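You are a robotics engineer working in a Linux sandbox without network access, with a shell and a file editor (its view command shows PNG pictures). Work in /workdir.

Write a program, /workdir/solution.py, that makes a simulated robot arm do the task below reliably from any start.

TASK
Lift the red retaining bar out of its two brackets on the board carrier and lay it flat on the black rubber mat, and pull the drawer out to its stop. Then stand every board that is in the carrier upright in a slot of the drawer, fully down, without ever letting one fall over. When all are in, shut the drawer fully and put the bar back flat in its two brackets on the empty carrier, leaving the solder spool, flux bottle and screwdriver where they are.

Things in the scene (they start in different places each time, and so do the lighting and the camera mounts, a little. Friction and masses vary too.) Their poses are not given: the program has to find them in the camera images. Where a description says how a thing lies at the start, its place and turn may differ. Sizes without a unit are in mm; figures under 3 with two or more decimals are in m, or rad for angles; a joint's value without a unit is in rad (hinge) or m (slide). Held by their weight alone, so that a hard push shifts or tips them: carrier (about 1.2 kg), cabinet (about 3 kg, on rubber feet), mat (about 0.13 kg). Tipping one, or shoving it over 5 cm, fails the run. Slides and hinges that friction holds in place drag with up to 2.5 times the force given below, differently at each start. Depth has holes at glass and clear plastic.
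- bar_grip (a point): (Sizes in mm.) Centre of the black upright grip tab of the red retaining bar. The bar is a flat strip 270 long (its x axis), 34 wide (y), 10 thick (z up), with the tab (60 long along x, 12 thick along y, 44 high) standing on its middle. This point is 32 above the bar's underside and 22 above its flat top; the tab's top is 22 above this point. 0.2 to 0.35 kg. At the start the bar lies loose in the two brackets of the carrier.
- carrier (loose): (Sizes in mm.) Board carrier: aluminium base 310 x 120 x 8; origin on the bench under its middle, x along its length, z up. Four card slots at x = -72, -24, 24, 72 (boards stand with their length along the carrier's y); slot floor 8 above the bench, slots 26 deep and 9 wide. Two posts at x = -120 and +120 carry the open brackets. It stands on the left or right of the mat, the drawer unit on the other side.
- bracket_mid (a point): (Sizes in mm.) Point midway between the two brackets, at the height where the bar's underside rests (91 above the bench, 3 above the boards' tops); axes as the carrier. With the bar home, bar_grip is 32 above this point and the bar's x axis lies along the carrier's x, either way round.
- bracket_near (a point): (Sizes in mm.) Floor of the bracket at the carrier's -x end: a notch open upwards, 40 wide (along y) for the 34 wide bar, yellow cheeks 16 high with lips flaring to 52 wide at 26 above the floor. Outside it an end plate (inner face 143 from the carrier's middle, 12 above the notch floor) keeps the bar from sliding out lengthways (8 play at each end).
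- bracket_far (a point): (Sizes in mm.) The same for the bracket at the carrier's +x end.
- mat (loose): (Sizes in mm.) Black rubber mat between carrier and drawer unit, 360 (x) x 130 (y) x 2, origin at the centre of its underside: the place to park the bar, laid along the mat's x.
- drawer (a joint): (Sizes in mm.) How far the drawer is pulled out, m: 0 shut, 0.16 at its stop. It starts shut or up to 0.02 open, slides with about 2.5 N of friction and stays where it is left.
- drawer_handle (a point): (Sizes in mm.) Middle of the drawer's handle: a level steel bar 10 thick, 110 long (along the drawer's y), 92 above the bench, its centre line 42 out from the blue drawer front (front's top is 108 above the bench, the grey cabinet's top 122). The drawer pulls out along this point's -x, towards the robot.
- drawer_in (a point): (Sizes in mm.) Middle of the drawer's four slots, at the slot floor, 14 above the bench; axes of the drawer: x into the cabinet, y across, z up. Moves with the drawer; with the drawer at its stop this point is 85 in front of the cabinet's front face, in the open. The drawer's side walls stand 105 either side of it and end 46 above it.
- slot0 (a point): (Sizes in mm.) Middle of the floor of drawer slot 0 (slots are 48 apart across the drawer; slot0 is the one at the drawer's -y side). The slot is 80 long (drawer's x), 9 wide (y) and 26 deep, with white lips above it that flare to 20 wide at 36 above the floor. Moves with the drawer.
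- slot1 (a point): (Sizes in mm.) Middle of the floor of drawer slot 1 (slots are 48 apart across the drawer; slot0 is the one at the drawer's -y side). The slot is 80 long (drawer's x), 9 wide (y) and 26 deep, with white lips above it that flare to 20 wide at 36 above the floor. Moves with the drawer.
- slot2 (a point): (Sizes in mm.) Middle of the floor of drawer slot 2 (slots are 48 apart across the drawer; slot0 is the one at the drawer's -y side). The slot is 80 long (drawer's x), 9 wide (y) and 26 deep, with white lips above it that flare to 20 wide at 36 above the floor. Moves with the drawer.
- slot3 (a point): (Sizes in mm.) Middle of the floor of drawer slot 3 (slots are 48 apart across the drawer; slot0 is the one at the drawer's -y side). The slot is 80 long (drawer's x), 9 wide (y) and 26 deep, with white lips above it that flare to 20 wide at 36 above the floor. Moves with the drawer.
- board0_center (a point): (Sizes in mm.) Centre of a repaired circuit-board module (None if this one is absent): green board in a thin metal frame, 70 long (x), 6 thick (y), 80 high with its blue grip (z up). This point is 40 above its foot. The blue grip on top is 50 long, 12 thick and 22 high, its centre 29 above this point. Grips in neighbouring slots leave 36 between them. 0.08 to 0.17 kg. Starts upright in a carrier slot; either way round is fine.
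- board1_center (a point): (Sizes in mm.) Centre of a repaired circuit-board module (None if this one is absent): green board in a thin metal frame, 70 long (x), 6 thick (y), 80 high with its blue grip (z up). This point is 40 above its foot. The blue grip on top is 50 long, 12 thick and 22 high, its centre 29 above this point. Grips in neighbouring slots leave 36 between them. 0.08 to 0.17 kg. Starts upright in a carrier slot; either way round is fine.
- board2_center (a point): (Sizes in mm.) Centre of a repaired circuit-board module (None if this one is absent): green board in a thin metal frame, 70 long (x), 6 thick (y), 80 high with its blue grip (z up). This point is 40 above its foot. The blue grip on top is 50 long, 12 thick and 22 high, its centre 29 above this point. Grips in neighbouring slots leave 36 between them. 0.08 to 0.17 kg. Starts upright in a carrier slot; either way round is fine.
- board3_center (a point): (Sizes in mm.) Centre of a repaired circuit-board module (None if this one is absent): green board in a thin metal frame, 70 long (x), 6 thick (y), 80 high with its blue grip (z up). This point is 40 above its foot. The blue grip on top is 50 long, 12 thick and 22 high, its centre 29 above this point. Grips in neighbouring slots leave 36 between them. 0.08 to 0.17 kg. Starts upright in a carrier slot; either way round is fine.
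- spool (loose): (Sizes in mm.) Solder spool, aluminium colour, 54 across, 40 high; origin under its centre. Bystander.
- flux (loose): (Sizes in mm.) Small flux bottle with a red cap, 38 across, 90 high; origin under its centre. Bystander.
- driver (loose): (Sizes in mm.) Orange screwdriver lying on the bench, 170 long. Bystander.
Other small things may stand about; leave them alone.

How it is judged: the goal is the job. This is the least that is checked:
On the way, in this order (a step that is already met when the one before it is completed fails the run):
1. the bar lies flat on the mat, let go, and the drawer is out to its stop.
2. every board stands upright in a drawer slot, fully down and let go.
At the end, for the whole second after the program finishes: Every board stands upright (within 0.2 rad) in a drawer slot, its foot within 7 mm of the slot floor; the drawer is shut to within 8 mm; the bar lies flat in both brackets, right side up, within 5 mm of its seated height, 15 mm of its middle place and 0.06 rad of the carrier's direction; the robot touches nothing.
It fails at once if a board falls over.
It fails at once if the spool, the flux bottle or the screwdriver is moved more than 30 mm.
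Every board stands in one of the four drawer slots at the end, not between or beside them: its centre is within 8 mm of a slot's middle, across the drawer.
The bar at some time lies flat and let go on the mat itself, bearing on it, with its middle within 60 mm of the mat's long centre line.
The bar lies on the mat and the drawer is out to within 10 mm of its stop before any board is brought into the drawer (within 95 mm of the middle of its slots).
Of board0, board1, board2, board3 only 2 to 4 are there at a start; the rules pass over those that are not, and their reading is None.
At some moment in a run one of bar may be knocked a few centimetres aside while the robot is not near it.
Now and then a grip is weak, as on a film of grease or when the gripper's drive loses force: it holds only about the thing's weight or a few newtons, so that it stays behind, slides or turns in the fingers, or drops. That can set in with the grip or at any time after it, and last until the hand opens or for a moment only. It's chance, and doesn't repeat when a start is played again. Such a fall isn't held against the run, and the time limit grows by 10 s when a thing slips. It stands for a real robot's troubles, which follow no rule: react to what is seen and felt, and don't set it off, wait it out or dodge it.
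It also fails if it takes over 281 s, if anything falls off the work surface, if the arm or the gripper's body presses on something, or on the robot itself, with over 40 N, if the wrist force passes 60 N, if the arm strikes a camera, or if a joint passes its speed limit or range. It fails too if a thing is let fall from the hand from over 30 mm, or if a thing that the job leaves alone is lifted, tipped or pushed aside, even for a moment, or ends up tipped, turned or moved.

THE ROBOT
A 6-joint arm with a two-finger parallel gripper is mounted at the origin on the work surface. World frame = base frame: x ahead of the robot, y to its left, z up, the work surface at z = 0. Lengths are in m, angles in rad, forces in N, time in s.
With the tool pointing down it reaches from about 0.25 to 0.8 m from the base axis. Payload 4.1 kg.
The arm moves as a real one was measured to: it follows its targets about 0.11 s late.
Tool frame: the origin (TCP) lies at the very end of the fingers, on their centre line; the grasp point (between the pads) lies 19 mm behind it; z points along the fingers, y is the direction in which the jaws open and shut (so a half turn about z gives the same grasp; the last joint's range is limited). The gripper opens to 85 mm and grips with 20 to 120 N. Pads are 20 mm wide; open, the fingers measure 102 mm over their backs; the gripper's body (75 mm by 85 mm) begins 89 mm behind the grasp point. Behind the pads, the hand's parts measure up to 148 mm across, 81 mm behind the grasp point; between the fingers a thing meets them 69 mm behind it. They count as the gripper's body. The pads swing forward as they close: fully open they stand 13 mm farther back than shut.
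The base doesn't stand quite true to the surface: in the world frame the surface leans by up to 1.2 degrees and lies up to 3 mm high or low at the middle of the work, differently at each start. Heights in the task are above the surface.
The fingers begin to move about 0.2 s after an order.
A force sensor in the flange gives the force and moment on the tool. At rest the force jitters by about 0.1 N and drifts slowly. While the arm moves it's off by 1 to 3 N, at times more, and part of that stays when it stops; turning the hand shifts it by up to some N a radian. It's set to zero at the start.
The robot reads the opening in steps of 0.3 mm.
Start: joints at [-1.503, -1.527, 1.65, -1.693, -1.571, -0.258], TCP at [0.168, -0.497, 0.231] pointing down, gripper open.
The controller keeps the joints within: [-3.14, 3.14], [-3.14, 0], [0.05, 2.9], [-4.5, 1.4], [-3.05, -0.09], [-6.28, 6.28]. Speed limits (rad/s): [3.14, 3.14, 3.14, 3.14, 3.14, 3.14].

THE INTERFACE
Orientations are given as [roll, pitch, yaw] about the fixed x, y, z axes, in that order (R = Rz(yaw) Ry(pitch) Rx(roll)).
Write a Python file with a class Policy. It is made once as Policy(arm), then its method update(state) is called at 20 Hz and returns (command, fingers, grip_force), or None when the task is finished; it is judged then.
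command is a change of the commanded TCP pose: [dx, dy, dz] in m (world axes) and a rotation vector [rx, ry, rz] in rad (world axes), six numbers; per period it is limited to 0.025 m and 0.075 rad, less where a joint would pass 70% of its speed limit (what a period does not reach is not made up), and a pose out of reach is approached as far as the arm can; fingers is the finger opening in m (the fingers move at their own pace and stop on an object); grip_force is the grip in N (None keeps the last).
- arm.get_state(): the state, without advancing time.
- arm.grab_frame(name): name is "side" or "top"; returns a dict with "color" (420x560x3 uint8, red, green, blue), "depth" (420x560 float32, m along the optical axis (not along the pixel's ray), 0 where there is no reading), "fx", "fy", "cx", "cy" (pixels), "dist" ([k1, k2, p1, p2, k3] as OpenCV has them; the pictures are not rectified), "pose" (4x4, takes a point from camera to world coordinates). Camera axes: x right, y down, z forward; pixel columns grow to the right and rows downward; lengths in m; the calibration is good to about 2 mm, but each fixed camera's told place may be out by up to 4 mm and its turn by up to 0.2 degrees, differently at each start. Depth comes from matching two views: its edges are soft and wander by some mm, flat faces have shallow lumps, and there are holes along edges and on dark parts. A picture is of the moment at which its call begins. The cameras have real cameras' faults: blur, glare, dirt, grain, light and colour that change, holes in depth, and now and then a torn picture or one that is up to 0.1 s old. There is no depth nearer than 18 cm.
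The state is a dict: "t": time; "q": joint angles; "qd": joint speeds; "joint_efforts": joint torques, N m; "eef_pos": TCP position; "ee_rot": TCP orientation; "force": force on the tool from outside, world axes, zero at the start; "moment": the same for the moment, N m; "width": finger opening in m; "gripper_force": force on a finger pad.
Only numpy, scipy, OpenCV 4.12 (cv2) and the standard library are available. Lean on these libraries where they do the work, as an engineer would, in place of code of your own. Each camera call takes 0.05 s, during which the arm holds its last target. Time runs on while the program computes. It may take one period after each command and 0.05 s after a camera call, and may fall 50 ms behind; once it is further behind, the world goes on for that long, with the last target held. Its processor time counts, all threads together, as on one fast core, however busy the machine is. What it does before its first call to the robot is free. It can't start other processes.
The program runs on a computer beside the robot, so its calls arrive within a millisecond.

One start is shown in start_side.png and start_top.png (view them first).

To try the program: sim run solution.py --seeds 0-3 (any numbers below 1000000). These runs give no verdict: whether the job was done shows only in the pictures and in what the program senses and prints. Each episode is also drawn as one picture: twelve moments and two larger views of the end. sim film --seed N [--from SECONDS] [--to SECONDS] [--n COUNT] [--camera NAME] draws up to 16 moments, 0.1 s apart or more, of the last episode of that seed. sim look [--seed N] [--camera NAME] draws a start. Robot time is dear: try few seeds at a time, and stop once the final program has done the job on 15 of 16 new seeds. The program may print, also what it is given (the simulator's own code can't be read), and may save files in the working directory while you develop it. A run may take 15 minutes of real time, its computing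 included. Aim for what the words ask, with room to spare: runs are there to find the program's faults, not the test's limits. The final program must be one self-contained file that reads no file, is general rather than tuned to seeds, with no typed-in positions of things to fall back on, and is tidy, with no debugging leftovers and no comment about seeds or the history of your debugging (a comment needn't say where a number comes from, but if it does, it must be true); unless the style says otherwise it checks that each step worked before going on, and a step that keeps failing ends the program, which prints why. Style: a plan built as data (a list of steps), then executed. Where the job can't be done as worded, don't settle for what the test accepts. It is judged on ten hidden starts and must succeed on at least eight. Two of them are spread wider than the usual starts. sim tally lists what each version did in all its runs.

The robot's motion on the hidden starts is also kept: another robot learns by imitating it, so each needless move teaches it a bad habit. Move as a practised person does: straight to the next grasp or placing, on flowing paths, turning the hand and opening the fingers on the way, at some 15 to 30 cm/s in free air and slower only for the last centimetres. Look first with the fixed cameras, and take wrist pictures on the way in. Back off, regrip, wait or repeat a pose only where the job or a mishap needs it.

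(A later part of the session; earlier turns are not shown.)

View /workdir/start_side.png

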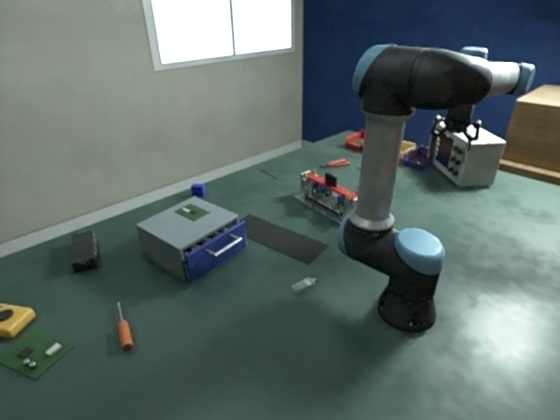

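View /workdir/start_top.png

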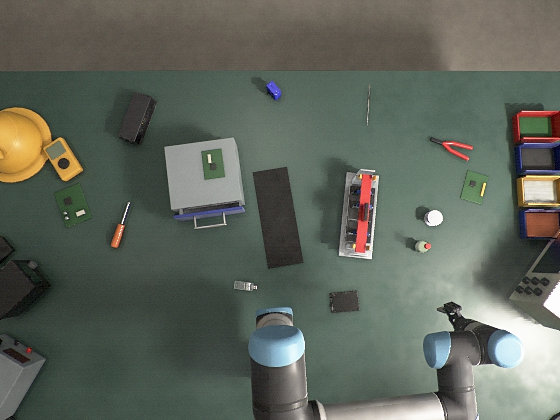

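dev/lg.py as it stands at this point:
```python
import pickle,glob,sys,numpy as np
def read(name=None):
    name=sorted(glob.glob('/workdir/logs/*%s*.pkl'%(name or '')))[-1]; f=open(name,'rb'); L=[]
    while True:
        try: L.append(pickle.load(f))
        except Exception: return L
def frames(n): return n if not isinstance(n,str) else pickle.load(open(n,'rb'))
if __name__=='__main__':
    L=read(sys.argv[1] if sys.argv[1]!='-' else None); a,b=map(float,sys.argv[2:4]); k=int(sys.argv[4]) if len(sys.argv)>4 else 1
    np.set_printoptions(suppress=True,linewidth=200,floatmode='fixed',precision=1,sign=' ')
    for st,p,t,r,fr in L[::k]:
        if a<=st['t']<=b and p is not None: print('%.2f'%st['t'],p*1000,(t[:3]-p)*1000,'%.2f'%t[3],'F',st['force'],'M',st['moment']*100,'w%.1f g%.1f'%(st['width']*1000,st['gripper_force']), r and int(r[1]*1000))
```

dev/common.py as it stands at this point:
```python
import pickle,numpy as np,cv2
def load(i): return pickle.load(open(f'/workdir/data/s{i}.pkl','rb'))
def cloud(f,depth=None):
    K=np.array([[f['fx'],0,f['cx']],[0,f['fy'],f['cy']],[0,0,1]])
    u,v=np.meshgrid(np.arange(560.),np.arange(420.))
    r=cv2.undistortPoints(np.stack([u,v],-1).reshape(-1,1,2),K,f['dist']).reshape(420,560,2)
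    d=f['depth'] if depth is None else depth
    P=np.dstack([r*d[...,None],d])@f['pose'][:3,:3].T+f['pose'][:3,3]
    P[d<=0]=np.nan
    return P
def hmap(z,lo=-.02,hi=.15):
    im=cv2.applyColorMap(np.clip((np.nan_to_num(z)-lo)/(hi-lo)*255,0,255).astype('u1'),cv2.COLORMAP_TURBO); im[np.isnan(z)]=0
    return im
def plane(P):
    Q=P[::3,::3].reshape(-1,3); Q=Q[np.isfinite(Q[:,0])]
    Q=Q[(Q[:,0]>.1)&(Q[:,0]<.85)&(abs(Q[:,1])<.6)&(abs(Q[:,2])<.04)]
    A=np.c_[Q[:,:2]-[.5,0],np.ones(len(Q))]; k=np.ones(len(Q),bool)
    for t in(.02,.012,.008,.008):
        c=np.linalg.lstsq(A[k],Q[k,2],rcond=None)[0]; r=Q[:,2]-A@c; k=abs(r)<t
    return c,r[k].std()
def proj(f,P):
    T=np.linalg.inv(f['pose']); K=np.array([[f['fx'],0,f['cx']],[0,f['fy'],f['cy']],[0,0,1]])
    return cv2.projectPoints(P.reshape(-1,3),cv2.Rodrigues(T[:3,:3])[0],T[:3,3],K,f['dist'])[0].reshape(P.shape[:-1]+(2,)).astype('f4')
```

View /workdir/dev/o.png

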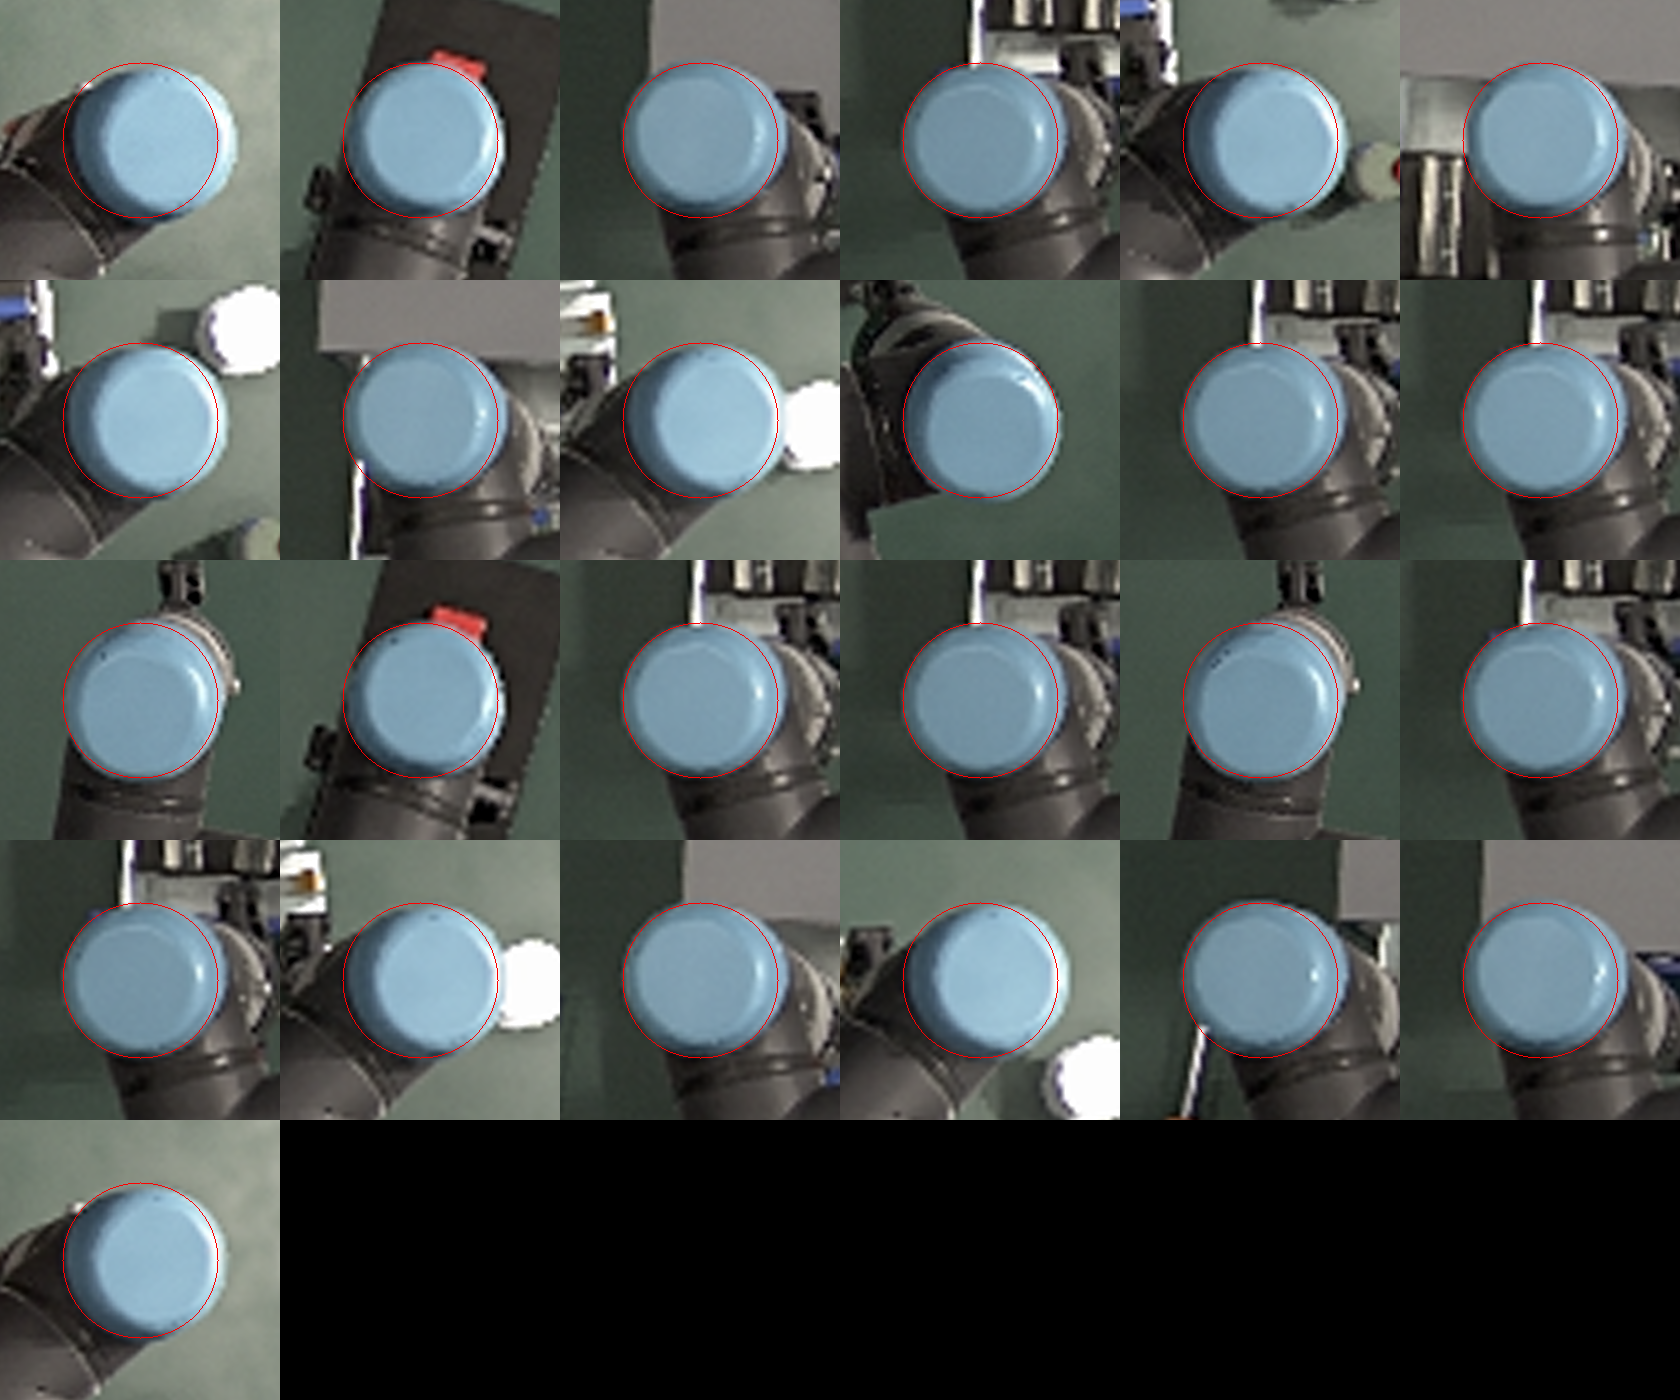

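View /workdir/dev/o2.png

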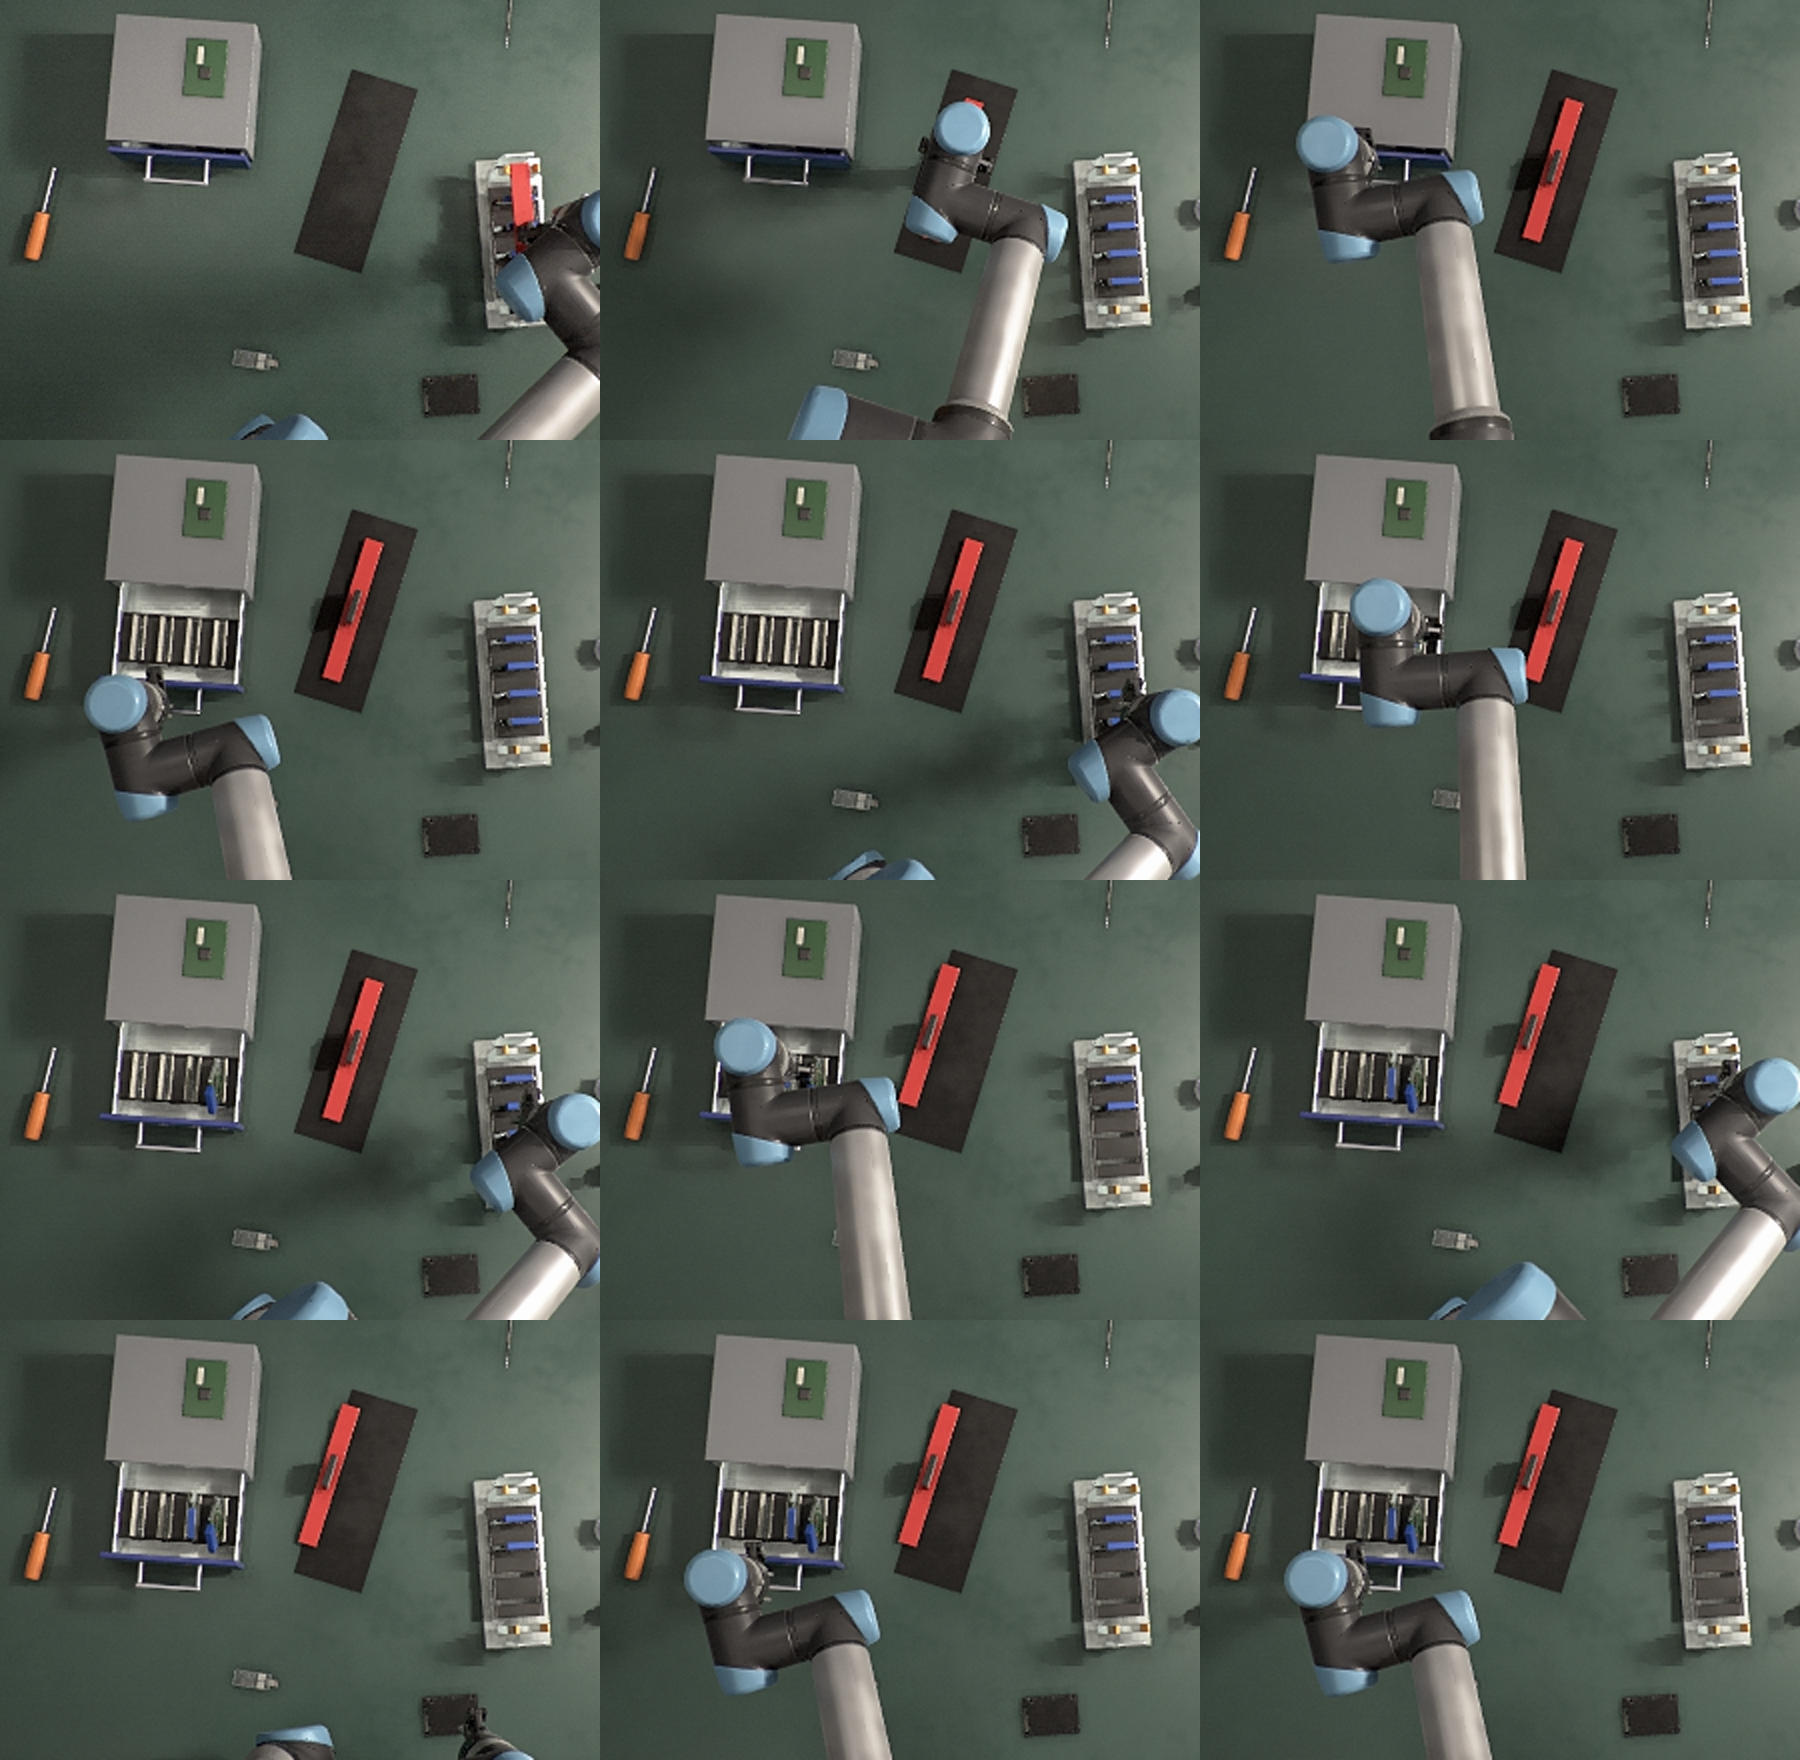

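```bash
cd /workdir; python3 dev/lg.py 598599 36.3 38.3; python3 dev/lg.py 819213 8.3 9.0; cat > dev/t8.py <<'E'
import sys,glob; sys.path.insert(0,'/workdir')
from common import *; import lg, solution as S
S.dbg=lambda *a:0
D=[]
for n in sorted(glob.glob('logs/*.pkl')):
    if '598599' in n: continue
    L=lg.read(n[5:-4]); cam=None
    for st,p,t,r,fr in L:
        if not fr: continue
        fr=lg.frames(fr); fs=[f[2] for f in fr]; cam=cam or S.Camera(fs[0])
        if st['t']<5: continue
        v=S.View(cam,fs); rot,o=S.bench_frame(cam.plane)
        off=L[-1][1]-rot.apply(L[-1][0]['eef_pos']-o,inverse=True)
        pos=rot.apply(fr[-1][0]['eef_pos']-o,inverse=True)+off
        c=cv2.GaussianBlur(cv2.remap(np.mean([g['color'] for g in fs],0).astype('f4')/255,*cam.maps,1),(0,0),.6); r_,g,b=cv2.split(c)
        out=[]
        for ch in (b-r_/2,(b-r_)/(b+r_+.1),np.clip((b-r_)/(b+r_+.1),0,.15)*2,np.sqrt(np.maximum(b-r_/2,0))):
            v.channels[S.CYAN]=ch.astype('f4')
            f=v.fit(S.raised(S.CAP_MODEL,pos[2]),np.append(pos[:2],0),(.012,.012,0)); out+=[*(f.pose[:2]-pos[:2])*1000,f.contrast]
        D.append([int(n[-10:-4]),*out])
D=np.array(D); np.set_printoptions(suppress=True,precision=2,linewidth=200)
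for k in np.unique(D[:,0]): print(int(k),D[D[:,0]==k,1:].mean(0),'\n    sd',D[D[:,0]==k,1:].std(0))
E
python3 dev/t8.py
```

```text
36.33 [ 495.1  316.2  132.5] [ -0.1   0.1 -24.1] 3.09 F [ 1.1 -5.9 -0.8] M [-16.3  -7.9 -16.6] w10.8 g21.9 0
36.38 [ 495.0  316.3  123.5] [  0.0   0.0 -18.8] 3.09 F [ 1.3 -5.9 -1.0] M [-17.8 -10.1 -18.4] w10.8 g21.9 0
36.42 [ 494.9  316.3  115.9] [  0.1   0.1 -13.8] 3.09 F [ 1.2 -6.1 -1.8] M [-17.9  -8.5 -18.6] w10.8 g21.9 0
36.48 [ 494.9  316.3  110.1] [  0.2   0.1 -10.5] 3.09 F [ 0.4 -5.7 -1.7] M [-16.7  -6.3 -14.8] w10.8 g21.9 0
36.52 [ 494.8  316.2  105.8] [ 0.2  0.1 -8.7] 3.09 F [ 0.7 -6.0 -1.3] M [-17.8  -5.6 -15.8] w10.8 g21.9 0
36.58 [ 494.9  316.3  102.6] [ 0.2  0.1 -8.0] 3.09 F [ 1.0 -5.8 -0.7] M [-17.6  -8.0 -17.5] w10.8 g21.9 0
36.62 [ 495.0  316.3   99.9] [ 0.1  0.0 -7.7] 3.09 F [ 1.1 -5.6 -0.4] M [-18.0  -6.3 -16.1] w10.8 g21.9 0
36.67 [ 495.0  316.3   97.3] [ 0.1  0.0 -7.6] 3.09 F [ 1.3 -6.4 -0.4] M [-19.2  -7.2 -18.6] w10.8 g21.9 0
36.73 [ 495.0  316.3   94.8] [ 0.1  0.0 -7.6] 3.09 F [ 1.3 -5.6 -0.4] M [-17.6  -8.7 -16.6] w10.8 g21.9 0
36.77 [ 495.0  316.3   92.3] [ 0.0  0.0 -7.6] 3.09 F [ 0.7 -6.3 -0.5] M [-23.9  -6.1 -16.1] w10.8 g21.9 0
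36.83 [ 495.0  316.3   89.8] [ 0.0  0.0 -7.6] 3.09 F [ 0.5 -6.1 -0.9] M [-22.8  -3.1 -16.8] w10.8 g21.9 0
36.88 [ 495.0  316.3   87.3] [ 0.0  0.0 -7.6] 3.09 F [ 0.7 -5.7 -1.1] M [-19.8  -6.0 -16.2] w10.8 g21.9 0
36.92 [ 495.0  316.3   84.8] [ 0.0  0.0 -7.6] 3.09 F [-0.5 -5.7 -0.0] M [-17.5  -5.4 -14.5] w10.8 g21.9 0
36.98 [ 495.0  316.3   82.3] [ 0.0  0.0 -7.6] 3.09 F [ 0.4 -6.5 -0.4] M [-18.5  -5.1 -17.5] w10.8 g21.9 0
37.02 [ 495.0  316.3   79.9] [ 0.0  0.0 -7.6] 3.09 F [ 0.8 -6.0 -0.4] M [-17.6  -7.2 -16.9] w10.8 g21.9 0
37.08 [ 495.0  316.3   77.4] [ 0.0  0.0 -7.6] 3.09 F [ 0.1 -6.5 -0.1] M [-18.5  -6.2 -15.5] w10.8 g21.9 0
37.12 [ 495.0  316.3   74.9] [ 0.0  0.0 -6.9] 3.09 F [ 0.2 -6.6 -0.3] M [-17.6  -4.4 -15.4] w10.8 g21.9 0
37.17 [ 495.0  316.3   72.4] [ 0.1  0.0 -5.3] 3.09 F [ 0.8 -5.9 -0.7] M [-18.8  -5.5 -15.4] w10.8 g21.9 0
37.23 [ 495.0  316.3   70.2] [ 0.0  0.0 -3.7] 3.09 F [ 0.6 -6.1 -1.0] M [-18.6  -4.6 -15.3] w10.8 g21.9 0
37.27 [ 494.9  316.3   68.5] [ 0.1  0.0 -2.6] 3.09 F [ 0.7 -6.5  1.4] M [-24.3  -1.5 -18.4] w10.8 g22.3 0
37.33 [ 495.1  316.3   67.6] [-0.0 -0.0 -2.2] 3.09 F [ 0.9 -6.5  2.1] M [-28.9  -0.3 -16.5] w10.8 g22.8 0
37.38 [ 495.2  316.3   66.9] [-0.1 -0.0 -2.1] 3.09 F [ 1.2 -6.8  2.1] M [-29.7  -3.4 -18.8] w10.8 g23.2 0
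37.42 [ 495.2  316.3   66.2] [-0.1 -0.0 -2.1] 3.09 F [ 0.7 -7.4  2.5] M [-32.7  -2.5 -20.0] w10.8 g23.6 0
37.48 [ 495.2  316.3   65.6] [-0.2 -0.0 -2.1] 3.09 F [ 0.4 -7.4  3.1] M [-31.1  -3.5 -18.4] w10.8 g24.0 0
37.52 [ 495.2  316.4   65.0] [-0.2 -0.0 -2.1] 3.09 F [ 0.3 -6.6  3.1] M [-30.1  -4.3 -14.9] w10.8 g24.4 0
37.58 [ 495.2  316.4   64.4] [-0.2 -0.0 -2.1] 3.09 F [ 0.5 -6.2  3.0] M [-29.3  -4.0 -14.2] w10.8 g24.8 0
37.62 [ 495.2  316.4   63.8] [-0.2 -0.0 -2.1] 3.09 F [ 0.1 -6.0  3.5] M [-27.6  -5.3 -13.4] w10.8 g25.2 0
37.67 [ 495.2  316.4   63.2] [-0.2 -0.0 -2.1] 3.09 F [ 0.4 -6.2  3.5] M [-25.3  -5.3 -16.0] w10.8 g25.6 0
37.73 [ 495.3  316.4   62.7] [-0.2 -0.0 -2.1] 3.09 F [ 0.5 -6.7  3.1] M [-28.7  -4.4 -16.4] w10.8 g26.0 0
37.77 [ 495.3  316.4   62.1] [-0.2 -0.0 -1.9] 3.09 F [ 0.4 -6.6  2.7] M [-30.2  -4.8 -16.2] w10.8 g26.4 0
37.83 [ 495.3  316.4   61.5] [-0.2 -0.0 -1.6] 3.09 F [ 1.3 -6.2  2.7] M [-29.4  -4.4 -16.4] w10.8 g26.8 0
37.88 [ 495.3  316.4   61.0] [-0.2 -0.0 -1.4] 3.09 F [ 1.2 -6.2  3.5] M [-25.4  -5.5 -16.6] w10.8 g27.2 0
37.92 [ 495.3  316.4   60.6] [-0.2 -0.0 -1.3] 3.09 F [ 1.0 -6.3  3.2] M [-26.6  -5.5 -18.0] w10.8 g27.5 0
37.98 [ 495.3  316.4   60.2] [ 0.0  0.0  0.0] 3.09 F [ 1.0 -6.5  3.6] M [-28.3  -5.4 -18.5] w10.8 g27.8 0
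38.02 [ 495.3  316.4   59.9] [-0.0 -0.0  0.3] 3.09 F [ 1.5 -6.5  3.5] M [-26.2  -8.8 -17.5] w10.8 g28.0 34
38.08 [ 495.2  316.4   60.1] [ 0.0  0.0  0.1] 3.09 F [ 1.7 -6.3  0.4] M [-19.6 -13.6 -19.0] w10.8 g27.6 34
38.27 [ 495.2  316.4   60.1] [ 0.0  0.0  1.4] 3.09 F [ 1.4 -6.4 -0.0] M [-20.9  -4.4 -16.9] w16.7 g0.0 34
8.32 [444.3 -75.3  40.2] [ 0.2 -0.1 -7.6] 0.00 F [-1.9  2.1 -3.0] M [-4.1 -6.2  0.0] w10.5 g26.8 0
8.37 [444.3 -75.3  37.7] [ 0.2 -0.1 -7.6] 0.00 F [-1.6  2.5 -2.8] M [-1.3 -4.5 -0.9] w10.5 g26.8 0
8.42 [444.3 -75.3  35.2] [ 0.1 -0.1 -7.6] 0.00 F [-1.4  2.6 -3.3] M [-1.7 -3.9 -3.1] w10.5 g26.8 0
8.47 [444.3 -75.3  32.7] [ 0.1 -0.1 -6.9] 0.00 F [-0.9  2.3 -3.1] M [-1.3 -3.9 -1.5] w10.5 g26.8 0
8.52 [444.3 -75.3  30.2] [ 0.2 -0.1 -5.3] 0.00 F [-1.7  2.8 -2.5] M [-2.8 -5.1 -2.2] w10.5 g26.8 0
8.57 [444.2 -75.3  28.0] [ 0.2 -0.1 -3.7] 0.00 F [-1.5  3.2 -3.6] M [-3.8 -5.4 -2.9] w10.5 g26.8 0
8.62 [444.3 -75.3  26.4] [ 0.2 -0.1 -2.6] 0.00 F [-1.5  3.4 -2.7] M [-2.0 -1.1 -3.0] w10.5 g26.8 0
8.67 [444.2 -75.3  25.2] [ 0.2 -0.1 -2.0] 0.00 F [-1.2  2.9 -3.1] M [-1.1 -3.8 -1.8] w10.5 g26.8 0
8.72 [444.2 -75.3  24.3] [ 0.2 -0.1 -1.8] 0.00 F [-1.0  3.3 -2.1] M [-1.2  1.0 -3.4] w10.5 g26.8 0
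8.77 [444.3 -75.4  23.9] [ 0.0  0.0  0.0] 0.00 F [-13.9   8.4  27.3] M [152.6 386.8  -9.6] w10.5 g29.9 0
8.82 [444.4 -75.4  23.9] [-0.0  0.0  0.1] 0.00 F [-19.4  10.4  37.3] M [215.2 547.8  -9.4] w10.5 g31.0 34
8.87 [444.3 -75.3  24.1] [ 0.0 -0.1 -0.1] 0.00 F [-10.1   6.9  16.0] M [111.3 275.8  -8.0] w10.5 g28.8 34
80717 [-0.79 -3.13  0.21 -1.83 -1.97  0.1  -1.81 -1.6   0.17 -0.94 -2.98  0.19] 
    sd [1.44 1.67 0.02 1.17 1.38 0.01 1.26 1.69 0.02 1.39 1.77 0.02]
231919 [-0.6  -1.22  0.18 -1.68  0.05  0.12 -1.51  0.23  0.21 -0.81 -1.11  0.19] 
    sd [1.22 1.1  0.03 0.88 1.75 0.02 0.88 1.38 0.01 1.11 1.12 0.04]
503663 [-0.96 -2.8   0.12 -1.37 -1.24  0.04 -1.33 -1.21  0.08 -1.01 -2.69  0.1 ] 
    sd [0.42 0.82 0.04 1.12 1.57 0.01 1.12 1.75 0.01 0.56 0.85 0.04]
581832 [-3.41 -1.82  0.21 -4.22 -0.69  0.11 -3.93 -0.9   0.19 -3.43 -1.69  0.2 ] 
    sd [0.75 2.25 0.03 0.6  1.94 0.02 0.7  2.33 0.02 0.71 2.22 0.03]
819213 [-1.88 -1.62  0.18 -2.34  0.73  0.07 -2.17  0.41  0.11 -1.83 -1.38  0.15] 
    sd [1.65 2.02 0.06 0.93 1.52 0.01 1.03 1.75 0.01 1.72 2.15 0.05]
```

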